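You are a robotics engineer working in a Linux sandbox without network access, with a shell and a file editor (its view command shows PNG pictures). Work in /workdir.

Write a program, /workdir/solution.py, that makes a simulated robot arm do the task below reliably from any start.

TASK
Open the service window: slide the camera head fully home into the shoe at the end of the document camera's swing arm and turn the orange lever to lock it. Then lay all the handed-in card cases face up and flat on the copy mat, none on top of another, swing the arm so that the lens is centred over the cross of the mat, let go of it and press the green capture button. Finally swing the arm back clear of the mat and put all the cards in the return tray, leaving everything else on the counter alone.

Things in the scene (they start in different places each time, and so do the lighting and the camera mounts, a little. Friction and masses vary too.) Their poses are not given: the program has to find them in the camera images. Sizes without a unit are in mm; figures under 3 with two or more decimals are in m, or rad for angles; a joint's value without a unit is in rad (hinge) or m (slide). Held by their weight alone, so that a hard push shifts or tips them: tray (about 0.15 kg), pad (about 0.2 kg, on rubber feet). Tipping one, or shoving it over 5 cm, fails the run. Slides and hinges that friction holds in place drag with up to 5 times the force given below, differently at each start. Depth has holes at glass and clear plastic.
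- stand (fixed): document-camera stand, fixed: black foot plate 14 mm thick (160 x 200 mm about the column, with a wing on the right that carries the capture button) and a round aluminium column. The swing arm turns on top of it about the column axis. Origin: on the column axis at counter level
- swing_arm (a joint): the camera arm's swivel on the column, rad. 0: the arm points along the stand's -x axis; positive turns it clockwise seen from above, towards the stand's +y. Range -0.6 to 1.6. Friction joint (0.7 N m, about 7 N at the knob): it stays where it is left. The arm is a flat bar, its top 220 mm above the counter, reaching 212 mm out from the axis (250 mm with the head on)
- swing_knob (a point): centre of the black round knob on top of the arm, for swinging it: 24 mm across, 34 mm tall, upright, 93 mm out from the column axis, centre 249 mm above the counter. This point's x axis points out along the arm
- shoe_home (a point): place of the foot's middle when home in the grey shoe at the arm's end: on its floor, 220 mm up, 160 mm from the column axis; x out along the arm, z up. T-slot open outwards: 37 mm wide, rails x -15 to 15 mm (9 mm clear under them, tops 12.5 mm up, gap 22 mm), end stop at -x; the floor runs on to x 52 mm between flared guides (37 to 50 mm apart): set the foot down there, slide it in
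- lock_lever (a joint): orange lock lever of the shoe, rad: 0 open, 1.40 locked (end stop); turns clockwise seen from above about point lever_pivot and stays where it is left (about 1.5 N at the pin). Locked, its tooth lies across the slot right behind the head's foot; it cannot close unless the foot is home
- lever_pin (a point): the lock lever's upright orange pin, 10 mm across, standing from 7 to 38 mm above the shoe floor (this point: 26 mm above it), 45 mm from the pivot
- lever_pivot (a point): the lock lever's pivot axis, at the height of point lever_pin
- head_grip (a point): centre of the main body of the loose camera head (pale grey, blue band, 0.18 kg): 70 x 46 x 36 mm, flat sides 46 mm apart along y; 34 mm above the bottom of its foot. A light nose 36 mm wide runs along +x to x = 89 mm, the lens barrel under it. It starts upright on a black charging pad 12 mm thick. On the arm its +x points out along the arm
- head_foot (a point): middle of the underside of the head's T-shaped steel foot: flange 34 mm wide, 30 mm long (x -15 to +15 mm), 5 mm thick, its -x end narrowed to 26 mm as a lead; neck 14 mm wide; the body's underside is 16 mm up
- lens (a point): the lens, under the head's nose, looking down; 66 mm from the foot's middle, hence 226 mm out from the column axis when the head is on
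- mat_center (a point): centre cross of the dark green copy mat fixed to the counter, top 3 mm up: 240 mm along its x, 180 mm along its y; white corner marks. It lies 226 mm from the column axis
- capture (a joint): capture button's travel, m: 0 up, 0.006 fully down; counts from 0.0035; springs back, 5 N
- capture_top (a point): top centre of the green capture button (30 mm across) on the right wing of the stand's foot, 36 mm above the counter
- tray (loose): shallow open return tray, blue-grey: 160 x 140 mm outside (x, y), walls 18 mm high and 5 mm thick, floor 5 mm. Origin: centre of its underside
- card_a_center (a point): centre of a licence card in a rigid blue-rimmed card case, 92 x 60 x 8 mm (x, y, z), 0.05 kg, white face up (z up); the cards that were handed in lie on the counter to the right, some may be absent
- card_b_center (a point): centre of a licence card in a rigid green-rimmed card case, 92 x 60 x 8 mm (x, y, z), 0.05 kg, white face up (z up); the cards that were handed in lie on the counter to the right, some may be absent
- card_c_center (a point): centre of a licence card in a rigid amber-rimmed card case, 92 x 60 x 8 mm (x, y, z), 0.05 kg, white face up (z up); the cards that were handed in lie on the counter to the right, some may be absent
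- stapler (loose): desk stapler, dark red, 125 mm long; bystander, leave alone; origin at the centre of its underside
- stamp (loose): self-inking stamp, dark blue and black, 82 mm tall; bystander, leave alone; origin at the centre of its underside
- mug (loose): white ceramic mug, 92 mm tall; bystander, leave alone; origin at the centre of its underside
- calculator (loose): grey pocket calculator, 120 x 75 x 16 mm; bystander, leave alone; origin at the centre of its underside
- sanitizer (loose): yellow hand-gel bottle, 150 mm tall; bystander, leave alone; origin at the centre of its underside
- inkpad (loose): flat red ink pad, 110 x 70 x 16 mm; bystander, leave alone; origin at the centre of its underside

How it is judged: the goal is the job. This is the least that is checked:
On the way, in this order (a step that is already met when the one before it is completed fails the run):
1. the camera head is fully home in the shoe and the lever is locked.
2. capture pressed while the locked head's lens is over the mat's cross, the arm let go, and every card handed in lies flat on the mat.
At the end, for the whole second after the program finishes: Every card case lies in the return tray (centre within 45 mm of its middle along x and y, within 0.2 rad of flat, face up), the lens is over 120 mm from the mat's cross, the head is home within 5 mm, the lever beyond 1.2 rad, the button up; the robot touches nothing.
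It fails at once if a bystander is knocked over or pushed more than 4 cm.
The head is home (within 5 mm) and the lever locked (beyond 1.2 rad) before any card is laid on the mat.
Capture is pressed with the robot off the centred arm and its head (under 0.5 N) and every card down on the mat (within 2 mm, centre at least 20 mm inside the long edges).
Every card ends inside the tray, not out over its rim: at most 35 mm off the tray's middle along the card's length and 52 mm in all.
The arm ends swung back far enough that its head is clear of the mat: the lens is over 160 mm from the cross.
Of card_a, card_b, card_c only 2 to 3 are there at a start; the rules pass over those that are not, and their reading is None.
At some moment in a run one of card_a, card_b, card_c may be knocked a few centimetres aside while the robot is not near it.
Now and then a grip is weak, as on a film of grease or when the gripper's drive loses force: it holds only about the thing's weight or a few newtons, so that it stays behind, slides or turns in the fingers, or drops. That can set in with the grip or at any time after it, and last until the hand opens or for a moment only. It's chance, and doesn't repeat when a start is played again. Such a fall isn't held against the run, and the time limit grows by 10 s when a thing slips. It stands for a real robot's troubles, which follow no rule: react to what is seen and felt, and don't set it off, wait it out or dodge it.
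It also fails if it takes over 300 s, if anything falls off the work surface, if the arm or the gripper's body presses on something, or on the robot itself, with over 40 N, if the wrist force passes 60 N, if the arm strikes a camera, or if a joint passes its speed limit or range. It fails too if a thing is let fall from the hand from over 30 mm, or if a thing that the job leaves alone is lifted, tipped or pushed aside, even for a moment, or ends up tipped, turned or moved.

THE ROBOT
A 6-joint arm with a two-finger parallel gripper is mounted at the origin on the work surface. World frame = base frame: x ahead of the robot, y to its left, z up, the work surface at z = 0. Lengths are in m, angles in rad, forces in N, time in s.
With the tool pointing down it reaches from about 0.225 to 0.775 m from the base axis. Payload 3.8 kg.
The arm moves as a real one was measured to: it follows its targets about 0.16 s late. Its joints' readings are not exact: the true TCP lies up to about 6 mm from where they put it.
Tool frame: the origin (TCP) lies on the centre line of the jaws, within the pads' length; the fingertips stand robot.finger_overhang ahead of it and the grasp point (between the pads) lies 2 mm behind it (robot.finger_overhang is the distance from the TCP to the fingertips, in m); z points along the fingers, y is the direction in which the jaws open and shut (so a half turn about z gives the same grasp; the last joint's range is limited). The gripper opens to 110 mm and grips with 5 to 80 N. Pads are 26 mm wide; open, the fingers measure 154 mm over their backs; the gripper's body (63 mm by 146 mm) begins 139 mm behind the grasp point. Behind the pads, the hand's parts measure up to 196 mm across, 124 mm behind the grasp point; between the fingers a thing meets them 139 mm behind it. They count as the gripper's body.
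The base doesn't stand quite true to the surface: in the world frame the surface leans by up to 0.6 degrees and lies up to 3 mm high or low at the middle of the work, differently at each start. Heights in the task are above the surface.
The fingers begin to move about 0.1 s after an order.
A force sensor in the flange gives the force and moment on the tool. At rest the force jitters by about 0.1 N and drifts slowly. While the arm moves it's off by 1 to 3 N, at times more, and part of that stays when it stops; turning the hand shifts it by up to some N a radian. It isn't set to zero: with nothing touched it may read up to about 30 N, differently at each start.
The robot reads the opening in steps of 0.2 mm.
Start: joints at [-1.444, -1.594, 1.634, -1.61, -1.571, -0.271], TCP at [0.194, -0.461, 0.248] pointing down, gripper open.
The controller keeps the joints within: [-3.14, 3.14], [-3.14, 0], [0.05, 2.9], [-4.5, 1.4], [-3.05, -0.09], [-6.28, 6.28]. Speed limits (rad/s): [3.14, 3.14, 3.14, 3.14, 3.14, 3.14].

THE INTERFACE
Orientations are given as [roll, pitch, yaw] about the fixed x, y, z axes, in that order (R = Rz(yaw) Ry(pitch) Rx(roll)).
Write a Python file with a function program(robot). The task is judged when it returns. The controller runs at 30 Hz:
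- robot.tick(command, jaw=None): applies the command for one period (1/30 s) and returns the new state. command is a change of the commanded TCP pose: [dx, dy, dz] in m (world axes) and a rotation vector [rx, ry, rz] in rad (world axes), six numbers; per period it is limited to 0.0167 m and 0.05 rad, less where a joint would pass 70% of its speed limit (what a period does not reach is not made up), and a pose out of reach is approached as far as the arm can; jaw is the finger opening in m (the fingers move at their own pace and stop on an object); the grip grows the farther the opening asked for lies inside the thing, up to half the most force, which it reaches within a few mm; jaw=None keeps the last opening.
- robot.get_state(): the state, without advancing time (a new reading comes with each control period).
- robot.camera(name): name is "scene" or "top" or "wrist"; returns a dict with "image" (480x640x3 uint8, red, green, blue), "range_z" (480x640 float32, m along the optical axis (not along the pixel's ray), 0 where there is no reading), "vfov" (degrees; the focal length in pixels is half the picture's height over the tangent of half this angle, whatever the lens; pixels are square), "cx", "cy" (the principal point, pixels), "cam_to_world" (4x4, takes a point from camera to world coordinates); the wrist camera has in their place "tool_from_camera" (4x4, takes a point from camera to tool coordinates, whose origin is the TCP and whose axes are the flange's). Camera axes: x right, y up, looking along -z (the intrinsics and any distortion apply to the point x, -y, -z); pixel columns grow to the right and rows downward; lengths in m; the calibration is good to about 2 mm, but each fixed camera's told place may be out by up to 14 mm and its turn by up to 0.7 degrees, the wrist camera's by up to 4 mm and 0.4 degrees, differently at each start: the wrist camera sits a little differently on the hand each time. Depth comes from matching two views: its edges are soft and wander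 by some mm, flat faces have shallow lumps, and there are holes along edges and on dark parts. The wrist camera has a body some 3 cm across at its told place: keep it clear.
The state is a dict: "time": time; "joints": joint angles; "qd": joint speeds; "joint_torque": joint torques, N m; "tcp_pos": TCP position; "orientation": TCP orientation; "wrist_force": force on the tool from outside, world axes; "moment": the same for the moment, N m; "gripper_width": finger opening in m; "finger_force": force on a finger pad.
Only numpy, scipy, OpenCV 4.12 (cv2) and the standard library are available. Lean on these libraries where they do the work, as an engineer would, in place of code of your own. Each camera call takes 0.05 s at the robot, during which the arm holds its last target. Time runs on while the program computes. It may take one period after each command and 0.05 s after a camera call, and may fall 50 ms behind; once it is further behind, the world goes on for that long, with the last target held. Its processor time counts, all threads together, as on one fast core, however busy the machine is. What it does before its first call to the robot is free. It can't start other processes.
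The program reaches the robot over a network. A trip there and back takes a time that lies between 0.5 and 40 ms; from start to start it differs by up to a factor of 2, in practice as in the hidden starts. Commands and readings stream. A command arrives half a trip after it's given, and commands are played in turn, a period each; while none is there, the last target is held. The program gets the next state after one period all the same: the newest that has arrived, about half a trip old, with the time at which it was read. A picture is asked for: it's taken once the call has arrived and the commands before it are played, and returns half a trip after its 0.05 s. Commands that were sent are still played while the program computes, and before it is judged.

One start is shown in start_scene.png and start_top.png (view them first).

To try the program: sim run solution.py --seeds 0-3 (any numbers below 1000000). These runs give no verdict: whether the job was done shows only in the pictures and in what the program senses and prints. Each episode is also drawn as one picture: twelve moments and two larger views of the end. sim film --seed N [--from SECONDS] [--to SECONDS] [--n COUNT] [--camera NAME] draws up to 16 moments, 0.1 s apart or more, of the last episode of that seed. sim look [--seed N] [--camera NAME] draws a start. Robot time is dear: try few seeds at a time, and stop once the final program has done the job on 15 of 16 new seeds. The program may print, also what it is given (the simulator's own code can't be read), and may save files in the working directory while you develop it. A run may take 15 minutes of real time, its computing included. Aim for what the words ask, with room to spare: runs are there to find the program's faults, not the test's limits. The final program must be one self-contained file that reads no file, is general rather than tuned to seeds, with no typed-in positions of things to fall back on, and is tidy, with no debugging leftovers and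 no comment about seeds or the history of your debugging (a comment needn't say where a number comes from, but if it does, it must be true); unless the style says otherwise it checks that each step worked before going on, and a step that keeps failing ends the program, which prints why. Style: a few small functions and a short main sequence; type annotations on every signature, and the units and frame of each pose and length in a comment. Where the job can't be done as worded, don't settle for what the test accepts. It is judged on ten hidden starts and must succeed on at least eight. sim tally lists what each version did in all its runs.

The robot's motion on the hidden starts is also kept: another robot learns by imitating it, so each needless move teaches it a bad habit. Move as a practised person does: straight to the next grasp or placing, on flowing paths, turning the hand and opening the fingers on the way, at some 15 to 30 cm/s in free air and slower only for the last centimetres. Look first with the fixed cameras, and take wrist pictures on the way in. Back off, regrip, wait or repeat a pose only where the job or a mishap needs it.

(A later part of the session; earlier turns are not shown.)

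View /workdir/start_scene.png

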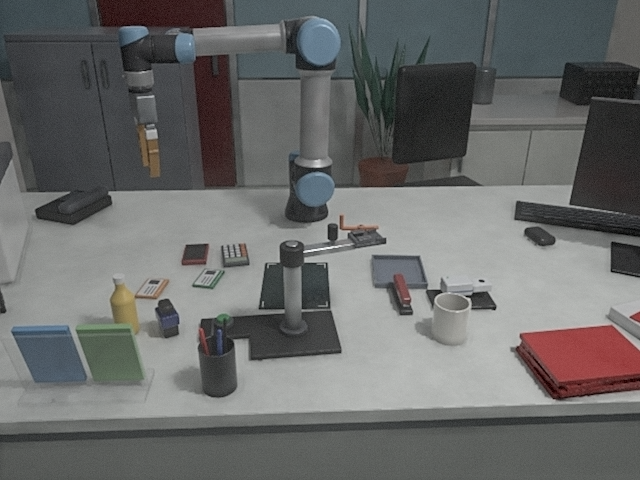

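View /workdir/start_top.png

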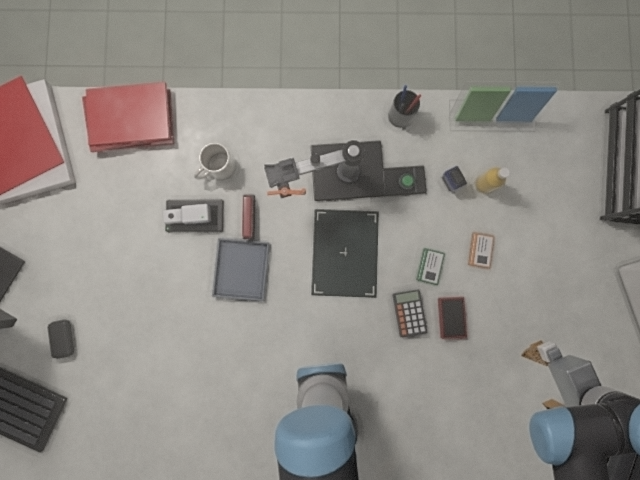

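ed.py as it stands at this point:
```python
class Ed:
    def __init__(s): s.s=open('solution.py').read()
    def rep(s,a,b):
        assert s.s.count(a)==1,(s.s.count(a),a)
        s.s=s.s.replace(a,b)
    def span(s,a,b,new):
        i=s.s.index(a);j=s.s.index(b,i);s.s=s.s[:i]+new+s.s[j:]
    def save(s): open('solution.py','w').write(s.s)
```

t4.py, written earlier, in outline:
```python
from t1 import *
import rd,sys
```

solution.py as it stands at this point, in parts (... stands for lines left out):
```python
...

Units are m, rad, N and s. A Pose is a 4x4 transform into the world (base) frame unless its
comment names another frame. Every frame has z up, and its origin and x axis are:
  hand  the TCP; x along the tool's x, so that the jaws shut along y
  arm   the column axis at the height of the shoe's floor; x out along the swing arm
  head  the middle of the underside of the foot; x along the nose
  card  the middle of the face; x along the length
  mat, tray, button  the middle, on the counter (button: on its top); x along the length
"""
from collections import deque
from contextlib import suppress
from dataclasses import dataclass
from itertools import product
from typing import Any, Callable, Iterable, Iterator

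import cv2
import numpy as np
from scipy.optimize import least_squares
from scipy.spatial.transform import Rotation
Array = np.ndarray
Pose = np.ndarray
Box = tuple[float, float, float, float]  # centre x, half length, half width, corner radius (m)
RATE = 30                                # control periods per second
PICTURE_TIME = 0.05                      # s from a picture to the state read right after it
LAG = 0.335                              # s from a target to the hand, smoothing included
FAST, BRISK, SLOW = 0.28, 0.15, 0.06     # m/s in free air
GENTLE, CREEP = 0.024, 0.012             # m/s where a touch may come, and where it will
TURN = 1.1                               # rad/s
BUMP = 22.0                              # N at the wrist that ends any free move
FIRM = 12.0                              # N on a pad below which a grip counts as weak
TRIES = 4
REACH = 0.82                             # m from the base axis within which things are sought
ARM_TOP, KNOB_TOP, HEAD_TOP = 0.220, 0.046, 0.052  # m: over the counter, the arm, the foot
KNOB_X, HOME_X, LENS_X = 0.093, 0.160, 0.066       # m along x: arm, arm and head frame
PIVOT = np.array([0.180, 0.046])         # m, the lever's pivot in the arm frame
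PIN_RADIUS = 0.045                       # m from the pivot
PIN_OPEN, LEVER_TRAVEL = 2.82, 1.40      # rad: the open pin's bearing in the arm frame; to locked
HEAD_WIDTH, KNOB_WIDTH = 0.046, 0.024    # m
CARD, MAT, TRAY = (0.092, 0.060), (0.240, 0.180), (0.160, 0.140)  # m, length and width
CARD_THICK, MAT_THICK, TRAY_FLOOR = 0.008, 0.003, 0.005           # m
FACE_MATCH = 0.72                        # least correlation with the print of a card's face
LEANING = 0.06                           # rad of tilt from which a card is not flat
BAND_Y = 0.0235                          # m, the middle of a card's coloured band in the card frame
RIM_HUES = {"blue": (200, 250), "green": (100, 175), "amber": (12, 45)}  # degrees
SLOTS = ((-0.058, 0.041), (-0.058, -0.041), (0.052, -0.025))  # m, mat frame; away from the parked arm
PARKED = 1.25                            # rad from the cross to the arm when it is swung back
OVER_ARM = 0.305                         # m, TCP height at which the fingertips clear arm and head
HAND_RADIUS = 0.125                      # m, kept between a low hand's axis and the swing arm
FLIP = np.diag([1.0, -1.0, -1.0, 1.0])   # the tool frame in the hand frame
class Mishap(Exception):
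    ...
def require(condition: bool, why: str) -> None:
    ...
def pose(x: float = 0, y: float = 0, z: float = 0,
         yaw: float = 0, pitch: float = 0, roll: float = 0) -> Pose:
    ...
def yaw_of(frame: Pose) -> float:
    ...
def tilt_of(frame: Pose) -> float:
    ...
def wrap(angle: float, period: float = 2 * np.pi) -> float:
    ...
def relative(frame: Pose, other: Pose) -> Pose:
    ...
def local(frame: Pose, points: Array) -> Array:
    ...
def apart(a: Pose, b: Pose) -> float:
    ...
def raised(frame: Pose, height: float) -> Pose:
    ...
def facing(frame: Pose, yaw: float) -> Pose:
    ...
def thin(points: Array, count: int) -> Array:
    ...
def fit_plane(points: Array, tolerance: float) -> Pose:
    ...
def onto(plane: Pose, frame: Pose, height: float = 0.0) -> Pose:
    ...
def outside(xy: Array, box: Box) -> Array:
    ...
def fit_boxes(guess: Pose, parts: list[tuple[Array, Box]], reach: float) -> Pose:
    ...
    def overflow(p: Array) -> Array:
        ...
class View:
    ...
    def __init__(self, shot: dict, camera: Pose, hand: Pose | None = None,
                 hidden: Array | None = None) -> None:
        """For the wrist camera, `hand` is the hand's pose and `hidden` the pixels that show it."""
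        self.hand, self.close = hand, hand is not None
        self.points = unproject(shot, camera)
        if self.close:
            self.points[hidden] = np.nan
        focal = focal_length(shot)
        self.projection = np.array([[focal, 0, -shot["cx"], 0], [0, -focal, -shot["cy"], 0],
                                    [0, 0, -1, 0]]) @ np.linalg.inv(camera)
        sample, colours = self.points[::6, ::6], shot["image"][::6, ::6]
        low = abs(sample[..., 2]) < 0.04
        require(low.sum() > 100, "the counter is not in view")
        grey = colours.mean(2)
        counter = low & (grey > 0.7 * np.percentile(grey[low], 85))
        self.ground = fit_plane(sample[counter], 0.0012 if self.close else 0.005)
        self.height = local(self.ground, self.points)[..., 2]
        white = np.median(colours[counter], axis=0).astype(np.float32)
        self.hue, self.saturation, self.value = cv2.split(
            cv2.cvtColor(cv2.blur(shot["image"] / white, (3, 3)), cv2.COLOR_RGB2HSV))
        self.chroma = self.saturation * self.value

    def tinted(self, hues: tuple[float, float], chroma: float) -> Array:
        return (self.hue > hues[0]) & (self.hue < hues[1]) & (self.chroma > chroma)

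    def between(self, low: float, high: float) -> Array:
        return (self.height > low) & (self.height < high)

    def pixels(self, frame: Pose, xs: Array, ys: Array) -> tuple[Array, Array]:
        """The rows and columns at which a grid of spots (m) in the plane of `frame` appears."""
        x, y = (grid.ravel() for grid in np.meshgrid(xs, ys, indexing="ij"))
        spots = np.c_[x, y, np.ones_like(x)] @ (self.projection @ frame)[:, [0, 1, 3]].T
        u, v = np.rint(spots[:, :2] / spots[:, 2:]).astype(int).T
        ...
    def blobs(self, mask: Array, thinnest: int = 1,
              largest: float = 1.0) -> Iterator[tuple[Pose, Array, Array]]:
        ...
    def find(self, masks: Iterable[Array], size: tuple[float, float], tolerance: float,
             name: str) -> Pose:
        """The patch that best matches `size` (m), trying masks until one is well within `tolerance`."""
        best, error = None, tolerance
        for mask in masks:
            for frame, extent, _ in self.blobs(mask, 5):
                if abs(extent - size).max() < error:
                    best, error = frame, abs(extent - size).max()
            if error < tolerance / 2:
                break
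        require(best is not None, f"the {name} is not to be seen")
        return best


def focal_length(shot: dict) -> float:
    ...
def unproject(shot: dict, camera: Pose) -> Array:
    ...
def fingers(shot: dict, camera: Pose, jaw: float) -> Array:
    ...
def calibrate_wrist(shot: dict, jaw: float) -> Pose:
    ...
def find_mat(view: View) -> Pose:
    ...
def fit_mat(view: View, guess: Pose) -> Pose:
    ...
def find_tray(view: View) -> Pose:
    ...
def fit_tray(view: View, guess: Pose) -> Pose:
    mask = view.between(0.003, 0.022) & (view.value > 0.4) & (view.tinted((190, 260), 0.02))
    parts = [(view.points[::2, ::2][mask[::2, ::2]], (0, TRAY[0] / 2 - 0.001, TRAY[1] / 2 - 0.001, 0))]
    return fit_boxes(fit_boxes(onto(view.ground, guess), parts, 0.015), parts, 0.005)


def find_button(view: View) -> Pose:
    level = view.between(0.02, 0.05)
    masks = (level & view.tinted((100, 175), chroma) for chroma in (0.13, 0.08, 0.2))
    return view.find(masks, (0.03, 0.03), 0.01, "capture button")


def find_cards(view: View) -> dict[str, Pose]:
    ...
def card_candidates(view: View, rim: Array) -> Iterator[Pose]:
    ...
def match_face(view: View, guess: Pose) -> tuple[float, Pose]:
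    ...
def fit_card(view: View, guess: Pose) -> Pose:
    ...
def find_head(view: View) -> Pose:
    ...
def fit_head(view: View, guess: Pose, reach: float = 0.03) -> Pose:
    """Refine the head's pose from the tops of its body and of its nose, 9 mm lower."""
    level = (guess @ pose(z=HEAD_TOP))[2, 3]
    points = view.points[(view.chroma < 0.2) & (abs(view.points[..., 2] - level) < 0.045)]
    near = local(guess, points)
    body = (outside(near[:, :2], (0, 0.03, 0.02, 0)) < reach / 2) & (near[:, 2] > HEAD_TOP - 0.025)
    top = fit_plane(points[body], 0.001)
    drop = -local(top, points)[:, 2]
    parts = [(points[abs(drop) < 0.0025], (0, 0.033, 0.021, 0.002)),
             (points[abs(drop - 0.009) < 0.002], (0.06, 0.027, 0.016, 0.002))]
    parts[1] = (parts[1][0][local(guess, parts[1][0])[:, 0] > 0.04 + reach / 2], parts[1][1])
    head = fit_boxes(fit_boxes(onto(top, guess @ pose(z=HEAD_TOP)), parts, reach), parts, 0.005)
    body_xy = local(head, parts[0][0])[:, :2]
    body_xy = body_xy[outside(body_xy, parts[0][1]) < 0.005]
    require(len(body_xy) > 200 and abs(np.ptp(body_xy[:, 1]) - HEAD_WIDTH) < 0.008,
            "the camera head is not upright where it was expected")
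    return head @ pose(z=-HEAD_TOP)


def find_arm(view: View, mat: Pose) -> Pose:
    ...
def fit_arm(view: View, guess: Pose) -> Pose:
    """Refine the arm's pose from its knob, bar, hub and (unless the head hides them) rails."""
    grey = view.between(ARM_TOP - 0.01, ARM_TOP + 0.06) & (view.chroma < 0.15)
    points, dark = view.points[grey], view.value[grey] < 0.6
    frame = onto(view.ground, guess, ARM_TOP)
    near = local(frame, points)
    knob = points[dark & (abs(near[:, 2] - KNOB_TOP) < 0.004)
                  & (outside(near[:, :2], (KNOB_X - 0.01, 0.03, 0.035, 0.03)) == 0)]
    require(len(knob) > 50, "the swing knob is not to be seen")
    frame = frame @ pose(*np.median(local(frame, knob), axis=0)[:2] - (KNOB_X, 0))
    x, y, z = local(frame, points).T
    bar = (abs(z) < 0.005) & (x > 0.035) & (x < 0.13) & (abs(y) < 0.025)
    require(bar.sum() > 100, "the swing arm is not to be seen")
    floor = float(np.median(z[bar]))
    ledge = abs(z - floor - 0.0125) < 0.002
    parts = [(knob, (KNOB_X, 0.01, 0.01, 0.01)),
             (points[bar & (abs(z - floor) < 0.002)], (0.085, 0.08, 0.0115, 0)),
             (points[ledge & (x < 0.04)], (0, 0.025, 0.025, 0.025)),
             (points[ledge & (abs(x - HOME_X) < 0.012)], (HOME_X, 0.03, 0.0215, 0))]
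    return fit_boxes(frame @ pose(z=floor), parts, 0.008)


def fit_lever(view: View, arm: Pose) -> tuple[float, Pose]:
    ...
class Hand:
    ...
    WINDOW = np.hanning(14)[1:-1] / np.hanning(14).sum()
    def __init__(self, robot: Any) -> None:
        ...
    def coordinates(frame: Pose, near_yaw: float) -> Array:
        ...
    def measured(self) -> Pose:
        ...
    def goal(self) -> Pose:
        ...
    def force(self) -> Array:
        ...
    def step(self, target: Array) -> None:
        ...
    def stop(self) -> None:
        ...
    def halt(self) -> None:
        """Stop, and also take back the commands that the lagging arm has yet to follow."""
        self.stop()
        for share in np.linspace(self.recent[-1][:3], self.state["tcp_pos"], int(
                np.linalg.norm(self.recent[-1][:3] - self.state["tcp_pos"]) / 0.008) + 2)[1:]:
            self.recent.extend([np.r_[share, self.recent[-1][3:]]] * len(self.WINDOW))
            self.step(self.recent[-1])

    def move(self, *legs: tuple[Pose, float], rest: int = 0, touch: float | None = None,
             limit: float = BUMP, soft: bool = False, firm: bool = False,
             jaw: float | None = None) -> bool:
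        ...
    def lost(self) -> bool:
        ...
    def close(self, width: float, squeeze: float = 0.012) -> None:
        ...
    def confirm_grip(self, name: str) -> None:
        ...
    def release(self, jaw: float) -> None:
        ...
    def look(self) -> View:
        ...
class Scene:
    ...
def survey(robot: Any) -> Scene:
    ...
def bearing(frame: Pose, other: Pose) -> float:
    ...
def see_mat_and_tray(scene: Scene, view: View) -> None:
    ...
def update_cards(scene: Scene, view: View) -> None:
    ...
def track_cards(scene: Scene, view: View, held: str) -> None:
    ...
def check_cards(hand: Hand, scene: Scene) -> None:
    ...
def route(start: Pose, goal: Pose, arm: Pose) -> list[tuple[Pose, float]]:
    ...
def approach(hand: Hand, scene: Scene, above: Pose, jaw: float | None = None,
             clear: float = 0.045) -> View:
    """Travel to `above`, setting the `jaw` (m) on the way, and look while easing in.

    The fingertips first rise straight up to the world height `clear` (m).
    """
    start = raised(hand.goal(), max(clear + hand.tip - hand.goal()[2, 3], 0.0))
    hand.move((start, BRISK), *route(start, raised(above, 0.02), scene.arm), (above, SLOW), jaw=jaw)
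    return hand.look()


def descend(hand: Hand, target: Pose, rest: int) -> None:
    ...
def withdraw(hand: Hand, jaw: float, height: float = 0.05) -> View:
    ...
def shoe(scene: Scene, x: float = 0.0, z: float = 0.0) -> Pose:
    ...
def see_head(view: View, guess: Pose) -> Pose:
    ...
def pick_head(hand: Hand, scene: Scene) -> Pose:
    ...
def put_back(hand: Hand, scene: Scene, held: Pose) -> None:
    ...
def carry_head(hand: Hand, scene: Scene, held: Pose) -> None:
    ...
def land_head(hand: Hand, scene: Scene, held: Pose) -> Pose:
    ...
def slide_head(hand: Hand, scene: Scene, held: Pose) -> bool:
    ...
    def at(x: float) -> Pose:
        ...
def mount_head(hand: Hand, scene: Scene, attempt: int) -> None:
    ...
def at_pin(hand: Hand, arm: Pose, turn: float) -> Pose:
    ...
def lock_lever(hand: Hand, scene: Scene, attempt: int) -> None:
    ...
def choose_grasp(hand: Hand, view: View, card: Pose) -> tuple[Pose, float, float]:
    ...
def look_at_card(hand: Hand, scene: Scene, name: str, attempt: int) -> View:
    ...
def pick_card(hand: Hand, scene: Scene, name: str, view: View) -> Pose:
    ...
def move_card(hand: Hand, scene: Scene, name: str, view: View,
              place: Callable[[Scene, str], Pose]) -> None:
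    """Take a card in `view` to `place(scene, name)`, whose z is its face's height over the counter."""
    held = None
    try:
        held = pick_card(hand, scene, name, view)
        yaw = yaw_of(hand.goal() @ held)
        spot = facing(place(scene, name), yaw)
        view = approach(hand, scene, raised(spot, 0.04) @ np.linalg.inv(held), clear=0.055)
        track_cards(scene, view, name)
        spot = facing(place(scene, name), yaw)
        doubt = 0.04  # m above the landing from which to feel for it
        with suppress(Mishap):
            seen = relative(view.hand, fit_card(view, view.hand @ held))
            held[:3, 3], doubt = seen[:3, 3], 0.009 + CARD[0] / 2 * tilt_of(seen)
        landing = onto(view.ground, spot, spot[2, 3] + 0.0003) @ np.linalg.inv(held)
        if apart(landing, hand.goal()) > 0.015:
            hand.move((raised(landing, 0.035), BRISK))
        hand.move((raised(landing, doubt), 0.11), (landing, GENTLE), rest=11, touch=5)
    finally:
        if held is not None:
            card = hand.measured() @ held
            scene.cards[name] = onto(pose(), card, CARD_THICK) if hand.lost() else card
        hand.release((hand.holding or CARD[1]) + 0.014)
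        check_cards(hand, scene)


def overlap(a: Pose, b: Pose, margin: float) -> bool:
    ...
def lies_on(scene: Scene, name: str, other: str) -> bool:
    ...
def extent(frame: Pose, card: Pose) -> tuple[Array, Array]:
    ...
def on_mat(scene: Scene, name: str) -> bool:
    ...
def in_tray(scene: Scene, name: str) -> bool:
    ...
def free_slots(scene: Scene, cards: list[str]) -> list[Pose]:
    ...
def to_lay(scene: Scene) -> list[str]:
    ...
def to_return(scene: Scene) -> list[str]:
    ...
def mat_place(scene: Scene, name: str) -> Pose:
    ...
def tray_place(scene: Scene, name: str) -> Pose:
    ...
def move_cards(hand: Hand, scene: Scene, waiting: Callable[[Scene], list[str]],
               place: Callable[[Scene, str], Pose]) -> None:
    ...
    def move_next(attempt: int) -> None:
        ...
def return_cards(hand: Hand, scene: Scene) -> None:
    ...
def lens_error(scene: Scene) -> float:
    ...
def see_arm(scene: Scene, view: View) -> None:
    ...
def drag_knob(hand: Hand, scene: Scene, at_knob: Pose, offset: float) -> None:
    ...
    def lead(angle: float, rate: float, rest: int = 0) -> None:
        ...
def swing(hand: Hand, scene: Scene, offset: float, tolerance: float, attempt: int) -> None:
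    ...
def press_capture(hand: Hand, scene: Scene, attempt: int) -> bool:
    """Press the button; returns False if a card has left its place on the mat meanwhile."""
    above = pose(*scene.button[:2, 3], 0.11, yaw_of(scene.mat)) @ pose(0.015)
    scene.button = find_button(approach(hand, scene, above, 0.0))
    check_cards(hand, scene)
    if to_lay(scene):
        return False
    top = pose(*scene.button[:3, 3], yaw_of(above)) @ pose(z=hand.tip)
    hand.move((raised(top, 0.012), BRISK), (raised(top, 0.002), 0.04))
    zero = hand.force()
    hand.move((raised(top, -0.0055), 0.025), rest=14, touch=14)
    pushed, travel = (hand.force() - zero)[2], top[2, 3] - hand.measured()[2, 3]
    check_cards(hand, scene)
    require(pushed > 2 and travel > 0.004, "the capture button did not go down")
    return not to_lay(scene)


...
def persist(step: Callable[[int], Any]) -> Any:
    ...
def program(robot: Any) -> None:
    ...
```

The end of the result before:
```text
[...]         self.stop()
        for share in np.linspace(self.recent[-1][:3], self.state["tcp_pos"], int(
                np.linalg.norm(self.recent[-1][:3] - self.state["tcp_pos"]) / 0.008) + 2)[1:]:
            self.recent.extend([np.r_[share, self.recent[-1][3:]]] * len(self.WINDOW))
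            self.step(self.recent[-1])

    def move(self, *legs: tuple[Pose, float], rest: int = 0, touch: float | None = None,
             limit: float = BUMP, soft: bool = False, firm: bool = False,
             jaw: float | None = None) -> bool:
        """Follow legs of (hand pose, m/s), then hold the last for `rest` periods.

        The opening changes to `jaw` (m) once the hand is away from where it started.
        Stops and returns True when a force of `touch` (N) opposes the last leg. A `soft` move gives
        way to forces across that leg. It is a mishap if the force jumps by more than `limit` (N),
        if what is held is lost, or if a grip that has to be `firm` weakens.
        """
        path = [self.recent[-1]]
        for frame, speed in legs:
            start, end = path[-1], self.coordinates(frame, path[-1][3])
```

```bash
cd /workdir; python3 - <<'E'
from ed import *
e=Ed()
e.rep('''    grey = view.between(ARM_TOP - 0.01, ARM_TOP + 0.06) & (view.chroma < 0.15)
    points, dark = view.points[grey], view.value[grey] < 0.6
''','''    points = view.points[view.between(ARM_TOP - 0.01, ARM_TOP + 0.06) & (view.chroma < 0.15)]
''')
e.rep('points[dark & (abs(near[:, 2] - KNOB_TOP)','points[(abs(near[:, 2] - KNOB_TOP)')
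e.span('''    parts = [(points[abs(drop)''','''    return head @ pose(z=-HEAD_TOP)''','''    ahead = near[:, 0] > 0.04 + reach / 2
    lid, lid_box = points[abs(drop) < 0.0025], (0, 0.033, 0.021, 0.002)
    parts = [(lid, lid_box), (points[ahead & (abs(drop - 0.009) < 0.002)], (0.06, 0.027, 0.016, 0.002))]
    head = fit_boxes(fit_boxes(onto(top, guess @ pose(z=HEAD_TOP)), parts, reach), parts, 0.005)
    xy = local(head, lid)[:, :2]
    xy = xy[outside(xy, lid_box) < 0.005]
    require(len(xy) > 200 and abs(np.ptp(xy[:, 1]) - HEAD_WIDTH) < 0.008,
            "the camera head is not upright where it was expected")
''')
e.rep('''            for frame, extent, _ in self.blobs(mask, 5):
                if abs(extent - size).max() < error:
                    best, error = frame, abs(extent - size).max()''','''            for frame, sides, _ in self.blobs(mask, 5):
                if abs(sides - size).max() < error:
                    best, error = frame, abs(sides - size).max()''')
e.rep('''chroma: float) -> Array:
''','''chroma: float) -> Array:
        """The pixels within `hues` (degrees) and more colourful than `chroma`."""
''')
e.rep('''high: float) -> Array:
''','''high: float) -> Array:
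        """The pixels from `low` to `high` (m) above the counter."""
''')
e.rep('''        self.hue, self.saturation, self.value = cv2.split(''','''        self.hue, saturation, self.value = cv2.split(''')
e.rep('self.saturation * self.value','saturation * self.value')
e.rep('(0.13, 0.08, 0.2))','(0.13, 0.08, 0.2, 0.05))')
e.rep('0.11, yaw_of(scene.mat)) @ pose(0.015)','0.11 + 0.025 * attempt, yaw_of(scene.mat)) @ pose(0.015)')
e.rep('clear: float = 0.045','clear: float = 0.05');e.rep('clear=0.055','clear=0.06')
e.rep('''        for share in np.linspace(self.recent[-1][:3], self.state["tcp_pos"], int(
                np.linalg.norm(self.recent[-1][:3] - self.state["tcp_pos"]) / 0.008) + 2)[1:]:
            self.recent.extend([np.r_[share, self.recent[-1][3:]]] * len(self.WINDOW))
''','''        ahead, here = self.recent[-1][:3], self.state["tcp_pos"]
        for position in np.linspace(ahead, here, int(np.linalg.norm(ahead - here) / 0.008) + 2)[1:]:
            self.recent.extend([np.r_[position, self.recent[-1][3:]]] * len(self.WINDOW))
''')
e.rep('''  mat, tray, button  the middle, on the counter (button: on its top); x along the length
''','''  mat, tray, button  the middle, on the counter (button: on its top); x along the length
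The top camera finds each thing roughly (find_...); the wrist camera refines it on the way in (fit_...).
''')
e.rep("& (view.tinted((190, 260), 0.02))","& view.tinted((190, 260), 0.02)")
e.save()
E
cat > t7.py <<'E'
from t4 import *
import re,glob,os
for fn in sorted(glob.glob('runs/*.txt')):
    k=os.path.basename(fn)[:-4];txt=open(fn).read()
    m=re.findall(r'([\d.]+) press_capture True',txt)
    if not m: continue
    tp=float(m[0]);V=[(t,v) for t,v,c in views(k) if v.close]
    t,v=[x for x in V if x[0]>tp][0]
    def P(name):
        a=[eval(b) for a,b in re.findall(r'([\d.]+) %s (\[.*\])'%name,txt) if float(a)<t+.3][-1];return S.pose(*np.array(a[:3])/1e3,a[3])
    mat=S.onto(v.ground,P('fit_mat'),.003);head=S.fit_head(v,P('fit_head'))
    # orthophotos at 0.5 mm
    g=np.arange(-.13,.1301,.0005);im=v.value[v.pixels(mat,g,g)].reshape(len(g),-1);th=cv2.morphologyEx(im,cv2.MORPH_TOPHAT,np.ones((17,17)))
    ys=[]
    for sx in(-1,1):
        for sy in(-1,1):
            rows=abs(g-sx*.098)<.006;cols=abs(g-sy*.081)<.007;p=th[rows][:,cols].mean(0)
            if p.max()>.2: w=np.clip(p-p.max()/2,0,9);ys.append((sx,sy,round(float((w*g[cols]).sum()/w.sum())*1e3,1)))
    g2=np.arange(-.012,.0121,.0005);F=head@S.pose(.067,0,.043);d=v.value[v.pixels(F,g2,g2)].reshape(len(g2),-1);w=d<(d.min()+np.percentile(d,85))/2
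    dot=F@S.pose(g2[np.where(w)[0]].mean(),g2[np.where(w)[1]].mean());l=S.relative(mat,dot)[:2,3]*1e3
    mids=[np.mean([y for a,b,y in ys if a==sx]) for sx in(-1,1) if sum(a==sx for a,b,y in ys)==2]
    print(k,'lens - marks centre line: %.1f mm'%(l[1]-np.mean(mids)) if mids else ys,'along %.1f'%l[0])
E
python3 t7.py; sed -n '/^class Scene/,$p' solution.py; awk 'length>110' solution.py | wc -l
```

```text
0.3966 lens - marks centre line: 1.7 mm along 2.1
0.4059 lens - marks centre line: 2.6 mm along 2.5
0.4235 lens - marks centre line: 1.4 mm along 1.6
0.4456 lens - marks centre line: 0.2 mm along 2.7
class Scene:
    """Where things were last seen (world poses)."""
    mat: Pose
    tray: Pose
    button: Pose
    arm: Pose
    head: Pose
    cards: dict[str, Pose]
    top_fix: Pose              # world transform that corrects the top camera's told pose
    lever: float = 0.0         # rad from open
    centred: Pose | None = None  # the arm frame as it will be when it points at the cross


def survey(robot: Any) -> Scene:
    """Find everything roughly with the top camera, levelled on the counter."""
    shot = robot.camera("top")
    ground = View(shot, shot["cam_to_world"]).ground
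    fix = pose(*ground[:2, 3]) @ np.linalg.inv(ground)
    view = View(shot, fix @ shot["cam_to_world"])
    mat, cards = find_mat(view), find_cards(view)
    require(len(cards) >= 2, "fewer than two cards are to be seen")
    return Scene(mat, find_tray(view), find_button(view), find_arm(view, mat), find_head(view),
                 cards, fix)


def bearing(frame: Pose, other: Pose) -> float:
    """The direction (rad, anticlockwise from x) in which `other`'s origin lies in `frame`."""
    x, y = relative(frame, other)[:2, 3]
    return float(np.arctan2(y, x))


def see_mat_and_tray(scene: Scene, view: View) -> None:
    """Update mat and tray from a wrist view, and shift what only the top camera has seen alike."""
    mat = fit_mat(view, scene.mat)
    shift = pose(*(mat - scene.mat)[:2, 3])
    scene.mat, scene.tray = mat, fit_tray(view, shift @ scene.tray)
    scene.button, scene.top_fix = shift @ scene.button, shift @ scene.top_fix
    scene.cards = {name: shift @ card for name, card in scene.cards.items()}
    arm = onto(view.ground, scene.arm, ARM_TOP)
    scene.centred = arm @ pose(yaw=bearing(arm, mat))


def update_cards(scene: Scene, view: View) -> None:
    """Update from a distant view the cards that are new, have been knocked aside or lean."""
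    for name, card in find_cards(view).items():
        if name not in scene.cards or 0.014 < apart(card, scene.cards[name]) < 0.16 or tilt_of(card) > LEANING:
            scene.cards[name] = card


def track_cards(scene: Scene, view: View, held: str) -> None:
    """Follow the cards on the mat and in the tray, half hidden by the `held` one, by their rims."""
    for name, card in scene.cards.items():
        rim = view.tinted(RIM_HUES[name], 0.06) & view.between(0.009, 0.032)
        points = view.points[cv2.morphologyEx(rim.view(np.uint8), cv2.MORPH_OPEN, np.ones((3, 3))) > 0]
        within = [outside(local(frame, points)[:, :2], (0, x / 2 - margin, y / 2 - margin, 0)) == 0
                  for frame, (x, y), margin in ((scene.mat, MAT, 0.0), (scene.tray, TRAY, 0.01))]
        points, box = points[np.any(within, axis=0)], (0, CARD[0] / 2, CARD[1] / 2, 0)
        stray = outside(local(card, points)[:, :2], box)
        if name != held and ((stray > 0.01) & (stray < 0.08)).sum() > 120:
            scene.cards[name] = fit_boxes(card, [(points, box)], 0.08)


def check_cards(hand: Hand, scene: Scene) -> None:
    shot = hand.robot.camera("top")
    update_cards(scene, View(shot, scene.top_fix @ shot["cam_to_world"]))


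def route(start: Pose, goal: Pose, arm: Pose) -> list[tuple[Pose, float]]:
    """Fast legs from `start` to `goal`, bending over or around the swing arm where it is in the way."""
    a = Hand.coordinates(start, 0.0)
    b = Hand.coordinates(goal, a[3])
    line = np.linspace(a, b, 41)
    outline = [(0, 0), (KNOB_X, 0), (HOME_X, 0), (0.23, 0), (0.19, 0.09)]  # m, arm frame
    offsets = line[:, None, :2] - (np.array(outline) @ arm[:2, :2].T + arm[:2, 3])
    gaps = np.linalg.norm(offsets, axis=2)
    near = np.flatnonzero(gaps.min(1) < HAND_RADIUS)
    over = np.array([a[2], b[2]]) > OVER_ARM - 0.02
    if len(near) == 0 or over.all():
        return [(goal, FAST)]
    if over.any():
        via = line[near[-1] if over[0] else near[0]].copy()
        via[2] = OVER_ARM
    else:
        i, j = np.unravel_index(gaps.argmin(), gaps.shape)
        if i in (0, len(line) - 1):
            return [(goal, FAST)]
        via = line[i].copy()
        via[:2] += offsets[i, j] * ((HAND_RADIUS + 0.01) / gaps[i, j] - 1)
    return [(pose(*via), FAST), (goal, FAST)]


def approach(hand: Hand, scene: Scene, above: Pose, jaw: float | None = None,
             clear: float = 0.05) -> View:
    """Travel to `above`, setting the `jaw` (m) on the way, and look while easing in.

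    The fingertips first rise straight up to the world height `clear` (m).
    """
    start = raised(hand.goal(), max(clear + hand.tip - hand.goal()[2, 3], 0.0))
    hand.move((start, BRISK), *route(start, raised(above, 0.02), scene.arm), (above, SLOW), jaw=jaw)
    return hand.look()


def descend(hand: Hand, target: Pose, rest: int) -> None:
    """Come down on `target`, slowly for the last 15 mm."""
    hand.move((raised(target, 0.015), BRISK), (target, SLOW), rest=rest)


def withdraw(hand: Hand, jaw: float, height: float = 0.05) -> View:
    """Let go by opening to `jaw` (m), rise by `height` (m) and look at what was left."""
    hand.release(jaw)
    hand.move((raised(hand.goal(), height - 0.02), BRISK), (raised(hand.goal(), height), SLOW))
    return hand.look()


# ---------------------------------------------------------------- the head and its lever

def shoe(scene: Scene, x: float = 0.0, z: float = 0.0) -> Pose:
    """The head's pose `x` (m) out from home and `z` (m) above the shoe's floor."""
    return scene.arm @ pose(HOME_X + x, 0, z)


def see_head(view: View, guess: Pose) -> Pose:
    """The head near `guess`, or else wherever it stands on the counter."""
    try:
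        return fit_head(view, guess)
    except Mishap:
        return fit_head(view, find_head(view))


def pick_head(hand: Hand, scene: Scene) -> Pose:
    """Grip the head low on its flat sides; returns the head in the hand frame."""
    view = approach(hand, scene, scene.head @ pose(0.025, 0, 0.11), 0.076)
    scene.head = see_head(view, scene.head)
    grasp = pose(0.004, 0, 0.02 + hand.tip)  # the hand in the head frame
    hand.jaw = HEAD_WIDTH + 0.018
    hand.move((scene.head @ pose(z=0.035) @ grasp, BRISK), (scene.head @ grasp, 0.09), rest=10)
    hand.close(HEAD_WIDTH)
    hand.confirm_grip("camera head")
    return np.linalg.inv(grasp)


def put_back(hand: Hand, scene: Scene, held: Pose) -> None:
    """Set the head down where it was picked up, allowing for how it has slid in the fingers."""
    hand.move(rest=4)
    view = hand.look()
    held = relative(view.hand, fit_head(view, view.hand @ pose(z=-0.008) @ held))
    down = scene.head @ np.linalg.inv(held)
    if hand.goal()[2, 3] > down[2, 3] + 0.03:
        hand.move((raised(down, 0.025), FAST), rest=6)
    hand.move((down, GENTLE), rest=10, touch=5)


def carry_head(hand: Hand, scene: Scene, held: Pose) -> None:
    """Lift the head to the shoe's level; if the grip weakens on the way up, set it down again."""
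    lifted = raised(hand.goal(), 0.04)
    *rise, across = route(lifted, shoe(scene, 0.085, 0.04) @ np.linalg.inv(held), scene.arm)
    try:
        hand.move((lifted, BRISK), *rise, firm=True)
    except Mishap:
        hand.stop()
        if not hand.lost():
            put_back(hand, scene, held)
        raise
    hand.move(across)


def land_head(hand: Hand, scene: Scene, held: Pose) -> Pose:
    """Look at head and shoe together and lower the foot between the guides; returns `held` as seen."""
    hand.move((shoe(scene, 0.06, 0.035) @ np.linalg.inv(held), 0.08), rest=4)
    view = hand.look()
    scene.arm = fit_arm(view, scene.arm)
    scene.head = fit_head(view, view.hand @ held, 0.02)
    held = relative(view.hand, scene.head)
    landing = shoe(scene, 0.037, 0.0012) @ np.linalg.inv(held)
    if hand.move((raised(landing, 0.012), 0.08), (landing, GENTLE), rest=5, touch=6):
        return pose(z=(landing - hand.goal())[2, 3] - 0.0012) @ held
    return held


def slide_head(hand: Hand, scene: Scene, held: Pose) -> bool:
    """Slide the foot in to the end stop; if it jams short of it, back out and return False."""
    def at(x: float) -> Pose:
        return shoe(scene, x, 0.0012) @ np.linalg.inv(held)

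    hand.move((at(0.004), 0.045), (at(-0.005), CREEP), rest=12, touch=6, soft=True)
    scene.head = hand.goal() @ held
    if relative(shoe(scene), scene.head)[0, 3] < 0.002:
        return True
    hand.move((at(0.04), 0.04), soft=True)
    return False


def mount_head(hand: Hand, scene: Scene, attempt: int) -> None:
    if attempt:
        view = withdraw(hand, 0.076, float(np.clip(0.33 - hand.goal()[2, 3], 0.025, 0.07)))
        with suppress(Mishap):
            scene.head = see_head(view, scene.head)
    held = pick_head(hand, scene)
    if apart(scene.head, shoe(scene)) > 0.055 or scene.head[2, 3] < ARM_TOP / 2:
        carry_head(hand, scene, held)
        held = land_head(hand, scene, held)
    for _ in range(TRIES):
        if slide_head(hand, scene, held):
            break
        held = land_head(hand, scene, held)
    view = withdraw(hand, HEAD_WIDTH + 0.016)
    scene.arm, scene.head = fit_arm(view, scene.arm), fit_head(view, scene.head, 0.02)
    offset = relative(shoe(scene), scene.head)
    require(offset[0, 3] < 0.001 and np.linalg.norm(offset[:3, 3]) < 0.005,
            "the head is not home in the shoe")
    with suppress(Mishap):  # a finger may hide the pin
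        scene.lever, _ = fit_lever(view, scene.arm)


def at_pin(hand: Hand, arm: Pose, turn: float) -> Pose:
    """The hand round the pin of the lever at `turn` (rad), the jaws across the pin's path."""
    return arm @ pose(*PIVOT, 0.02 + hand.tip, PIN_OPEN - turn - np.pi) @ pose(-PIN_RADIUS)


def lock_lever(hand: Hand, scene: Scene, attempt: int) -> None:
    """Cage the pin between the fingers and lead it round to the stop."""
    start = at_pin(hand, scene.arm, scene.lever)
    hand.move((raised(start, 0.045), BRISK), jaw=0.02)
    hand.jaw = 0.02
    descend(hand, start, rest=3)
    hand.jaw = 0.012
    turns = np.linspace(scene.lever, LEVER_TRAVEL + 0.065, 16)
    with suppress(Mishap):  # a lever that balks shows in the picture below
        hand.move(*[(at_pin(hand, scene.arm, turn), 0.05 if turn < 1.4 else 0.025) for turn in turns],
                  rest=10, limit=30)
    view = withdraw(hand, 0.036)
    scene.lever, scene.arm = fit_lever(view, scene.arm)
    require(scene.lever > LEVER_TRAVEL - 0.12, "the lever did not lock")
    see_mat_and_tray(scene, view)


# ---------------------------------------------------------------- the cards

def choose_grasp(hand: Hand, view: View, card: Pose) -> tuple[Pose, float, float]:
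    """The grasp with most room for the fingers: hand pose, the width gripped and the opening (m)."""
    x, y, z = local(card, view.points[::2, ::2][view.between(0.004, 0.2)[::2, ::2]]).T
    other = (z > -0.005) & (outside(np.c_[x, y], (0, CARD[0] / 2, CARD[1] / 2, 0)) > 0.003)
    options = []
    for across, slide, play in product((1, 0), (0, 0.02, -0.02), (0.016, 0.009)):
        along, side = (x[other], y[other]) if across else (y[other], x[other])
        slide *= 1 if across else 0.6
        jaw = CARD[across] + play
        back = jaw / 2 + 0.006 + 0.3 * (z[other] + CARD_THICK)  # the fingers thicken upwards
        blocked = ((abs(along - slide) < 0.017) & (abs(side) < back)).sum()
        grasp = card @ (pose(slide) if across else pose(y=slide, yaw=np.pi / 2))
        options.append((max(blocked, 5), grasp, CARD[across], jaw))
    _, grasp, width, jaw = min(options, key=lambda option: option[0])
    return facing(grasp, yaw_of(hand.goal())) @ pose(z=hand.tip - CARD_THICK + 0.0014), width, jaw


def look_at_card(hand: Hand, scene: Scene, name: str, attempt: int) -> View:
    """Come in over a card, from higher up on each further attempt, and update the cards in view."""
    guess = facing(scene.cards[name], 0.0)
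    above = pose(*guess[:2, 3], guess[2, 3] + 0.075 + 0.04 * attempt, yaw_of(guess)) @ pose(0.015)
    view = approach(hand, scene, above, CARD[1] + 0.016)
    seen = find_cards(view)
    scene.cards.update(seen)
    if name not in seen:
        check_cards(hand, scene)
        raise Mishap(f"the {name} card does not lie face up where it was expected")
    return view


def pick_card(hand: Hand, scene: Scene, name: str, view: View) -> Pose:
    """Grip a card by its edges; returns the card in the hand frame."""
    card = scene.cards[name]
    grasp, width, hand.jaw = choose_grasp(hand, view, card)
    if abs(yaw_of(relative(grasp, hand.goal()))) > 0.5:
        hand.move((raised(grasp, 0.05), BRISK))
    descend(hand, grasp, rest=9)
    hand.close(width, squeeze=0.004)  # under a full grip the soft fingertips ride over the thin edge
    check_cards(hand, scene)
    hand.confirm_grip(f"{name} card")
    return relative(grasp, card)


def move_card(hand: Hand, scene: Scene, name: str, view: View,
              place: Callable[[Scene, str], Pose]) -> None:
    """Take a card in `view` to `place(scene, name)`, whose z is its face's height over the counter."""
    held = None
    try:
        held = pick_card(hand, scene, name, view)
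        yaw = yaw_of(hand.goal() @ held)
        spot = facing(place(scene, name), yaw)
        view = approach(hand, scene, raised(spot, 0.04) @ np.linalg.inv(held), clear=0.06)
        track_cards(scene, view, name)
        spot = facing(place(scene, name), yaw)
        doubt = 0.04  # m above the landing from which to feel for it
        with suppress(Mishap):
            seen = relative(view.hand, fit_card(view, view.hand @ held))
            held[:3, 3], doubt = seen[:3, 3], 0.009 + CARD[0] / 2 * tilt_of(seen)
        landing = onto(view.ground, spot, spot[2, 3] + 0.0003) @ np.linalg.inv(held)
        if apart(landing, hand.goal()) > 0.015:
            hand.move((raised(landing, 0.035), BRISK))
        hand.move((raised(landing, doubt), 0.11), (landing, GENTLE), rest=11, touch=5)
    finally:
        if held is not None:
            card = hand.measured() @ held
            scene.cards[name] = onto(pose(), card, CARD_THICK) if hand.lost() else card
        hand.release((hand.holding or CARD[1]) + 0.014)
        check_cards(hand, scene)


def overlap(a: Pose, b: Pose, margin: float) -> bool:
    """Whether two cards, each grown by `margin` (m) all round, cover a common spot."""
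    size = tuple(1000 * (side + 2 * margin) for side in CARD)
    rectangles = [(tuple(1000 * card[:2, 3]), size, np.degrees(yaw_of(card))) for card in (a, b)]
    return cv2.rotatedRectangleIntersection(*rectangles)[0] != cv2.INTERSECT_NONE


def lies_on(scene: Scene, name: str, other: str) -> bool:
    """Whether one card lies partly on the other."""
    card, below = scene.cards[name], scene.cards[other]
    return overlap(card, below, -0.004) and card[2, 3] > below[2, 3]


def extent(frame: Pose, card: Pose) -> tuple[Array, Array]:
    """How far (m) along x and y of `frame` a card's centre and its corners lie from the origin."""
    inside = abs(relative(frame, card))
    return inside[:2, 3], inside[:2, 3] + inside[:2, :2] @ CARD / 2


def on_mat(scene: Scene, name: str) -> bool:
    centre, corners = extent(scene.mat, scene.cards[name])
    return (all(centre < np.divide(MAT, 2) - 0.025) and all(corners < np.divide(MAT, 2) + 0.008)
            and tilt_of(scene.cards[name]) < LEANING
            and not any(lies_on(scene, name, other) for other in scene.cards))


def in_tray(scene: Scene, name: str) -> bool:
    centre, corners = extent(scene.tray, scene.cards[name])
    return (all(centre < (0.033, 0.04)) and all(corners < np.divide(TRAY, 2) + 0.003)
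            and tilt_of(scene.cards[name]) < 0.15)


def free_slots(scene: Scene, cards: list[str]) -> list[Pose]:
    """The places on the mat that none of `cards` reaches into."""
    slots = [onto(pose(), scene.mat, MAT_THICK + CARD_THICK) @ pose(x, y) for x, y in SLOTS]
    return [slot for slot in slots if not any(overlap(slot, scene.cards[name], 0.003) for name in cards)]


def to_lay(scene: Scene) -> list[str]:
    """The cards still to be laid on the mat, or first those astray on it that leave them no room."""
    laid = [name for name in scene.cards if on_mat(scene, name)]
    left = [name for name in scene.cards if name not in laid]
    astray = [name for name in scene.cards if len(free_slots(scene, [name])) < len(SLOTS) - 1]
    crowded = left and len(free_slots(scene, list(scene.cards))) < len(left)
    return astray if crowded and astray else left


def to_return(scene: Scene) -> list[str]:
    return [name for name in scene.cards if not in_tray(scene, name)]


def mat_place(scene: Scene, name: str) -> Pose:
    slots = free_slots(scene, [other for other in scene.cards if other != name])
    require(len(slots) > 0, "there is no room on the mat")
    return slots[0]


def tray_place(scene: Scene, name: str) -> Pose:
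    """The top of the stack in the tray, as far as the walls leave the fingers room there."""
    stack = [relative(scene.tray, card)[:2, 3] for other, card in scene.cards.items()
             if other != name and apart(card, scene.tray) < 0.06]
    x, y = np.clip(np.mean(stack or [(0, 0)], axis=0), -0.017, 0.017)
    return onto(pose(), scene.tray @ pose(x, y), TRAY_FLOOR + (len(stack) + 1) * CARD_THICK)


def move_cards(hand: Hand, scene: Scene, waiting: Callable[[Scene], list[str]],
               place: Callable[[Scene, str], Pose]) -> None:
    """Move the `waiting` cards, uncovered and nearest first, until none is left."""
    def move_next(attempt: int) -> None:
        if names := waiting(scene):
            name = min(names, key=lambda name: (any(lies_on(scene, other, name) for other in names),
                                                apart(scene.cards[name], hand.goal())))
            view = look_at_card(hand, scene, name, attempt)
            if name in waiting(scene):
                move_card(hand, scene, name, view, place)

    for _ in range(3 * len(RIM_HUES)):
        persist(move_next)
    require(not waiting(scene), "the cards do not stay where they are put")


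def return_cards(hand: Hand, scene: Scene) -> None:
    """Stack the cards in the tray and check them while the hand rises."""
    for _ in range(TRIES):
        move_cards(hand, scene, to_return, tray_place)
        scene.cards.update(find_cards(withdraw(hand, hand.jaw, 0.09)))
        if not to_return(scene):
            return
    raise Mishap("the cards do not stay in the tray")


# ---------------------------------------------------------------- the swing arm and the button

def lens_error(scene: Scene) -> float:
    """The anticlockwise swing (rad) that takes the lens over the cross."""
    return -bearing(scene.centred, scene.head @ pose(LENS_X))


def see_arm(scene: Scene, view: View) -> None:
    """Update the arm, its mounted head and the cards below from a wrist view."""
    scene.arm = fit_arm(view, scene.arm)
    scene.head = fit_head(view, shoe(scene), 0.012)
    update_cards(scene, view)


def drag_knob(hand: Hand, scene: Scene, at_knob: Pose, offset: float) -> None:
    """Lead the gripped knob round until the lens is `offset` (rad) clockwise of the cross.

    Arm and fingers yield to the joint's friction, so the way to the cross is finished by sight.
    """
    def lead(angle: float, rate: float, rest: int = 0) -> None:
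        """Turn on by `angle` (rad) at `rate` (rad/s)."""
        about = scene.arm @ pose(yaw=yaw_of(relative(scene.arm @ at_knob, hand.goal())))
        grip = relative(about, hand.goal())
        turns = np.linspace(0, angle, int(abs(angle) / rate * RATE / 3) + 2)[1:]
        hand.move(*[(about @ pose(yaw=turn) @ grip, rate * KNOB_X) for turn in turns],
                  rest=rest, limit=40, firm=True)

    angle, slow = lens_error(scene) - offset, 0.22
    if offset != 0 or angle < 0.3:
        lead(angle + 0.015 * np.sign(angle), 1.0 if offset else slow, rest=12)
        return
    head = relative(hand.goal(), scene.head)
    lead(angle - 0.22, 1.0)
    lead(0.13, slow)
    view = hand.look()
    scene.head = fit_head(view, view.hand @ head, 0.015)
    lead(lens_error(scene) - slow * LAG, slow, rest=13)


def swing(hand: Hand, scene: Scene, offset: float, tolerance: float, attempt: int) -> None:
    """Swing the arm by its knob until the lens is `offset` (rad) clockwise of the cross."""
    at_knob = pose(KNOB_X, 0, KNOB_TOP - 0.026 + hand.tip, np.pi)  # the hand in the arm frame
    see_arm(scene, approach(hand, scene, raised(scene.arm @ at_knob, 0.05), KNOB_WIDTH + 0.022))
    descend(hand, scene.arm @ at_knob, rest=8)
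    try:
        hand.close(KNOB_WIDTH)
        hand.confirm_grip("knob")
        drag_knob(hand, scene, at_knob, offset)
    except Mishap as mishap:  # the picture below tells how far the arm has come
        print(f"Letting go of the knob: {mishap}")
    scene.arm = scene.arm @ pose(yaw=yaw_of(relative(scene.arm @ at_knob, hand.goal())))
    see_arm(scene, withdraw(hand, KNOB_WIDTH + 0.022))
    require(abs(lens_error(scene) - offset) < tolerance, "the arm did not swing to its place")


def press_capture(hand: Hand, scene: Scene, attempt: int) -> bool:
    """Press the button; returns False if a card has left its place on the mat meanwhile."""
    above = pose(*scene.button[:2, 3], 0.11 + 0.025 * attempt, yaw_of(scene.mat)) @ pose(0.015)
    scene.button = find_button(approach(hand, scene, above, 0.0))
    check_cards(hand, scene)
    if to_lay(scene):
        return False
    top = pose(*scene.button[:3, 3], yaw_of(above)) @ pose(z=hand.tip)
    hand.move((raised(top, 0.012), BRISK), (raised(top, 0.002), 0.04))
    zero = hand.force()
    hand.move((raised(top, -0.0055), 0.025), rest=14, touch=14)
    pushed, travel = (hand.force() - zero)[2], top[2, 3] - hand.measured()[2, 3]
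    check_cards(hand, scene)
    require(pushed > 2 and travel > 0.004, "the capture button did not go down")
    return not to_lay(scene)


# ---------------------------------------------------------------- the job

def persist(step: Callable[[int], Any]) -> Any:
    """Run `step(attempt)` until it works; its last mishap ends the job."""
    for attempt in range(TRIES - 1):
        try:
            return step(attempt)
        except Mishap as mishap:
            print(f"Trying again: {mishap}")
    return step(TRIES - 1)


def program(robot: Any) -> None:
    try:
        hand = Hand(robot)
        scene = persist(lambda attempt: survey(robot))
        persist(lambda attempt: mount_head(hand, scene, attempt))
        persist(lambda attempt: lock_lever(hand, scene, attempt))
        for _ in range(TRIES):
            move_cards(hand, scene, to_lay, mat_place)
            persist(lambda attempt: swing(hand, scene, 0.0, 0.025, attempt))
            captured = persist(lambda attempt: press_capture(hand, scene, attempt))
            persist(lambda attempt: swing(hand, scene, PARKED, 0.12, attempt))
            if captured:
                break
        require(captured, "the cards do not stay on the mat")
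        return_cards(hand, scene)
        hand.move(rest=15)
        print("Done: the cards are copied and in the tray.")
    except Mishap as mishap:
        print(f"Stopped: {mishap}")
1
```

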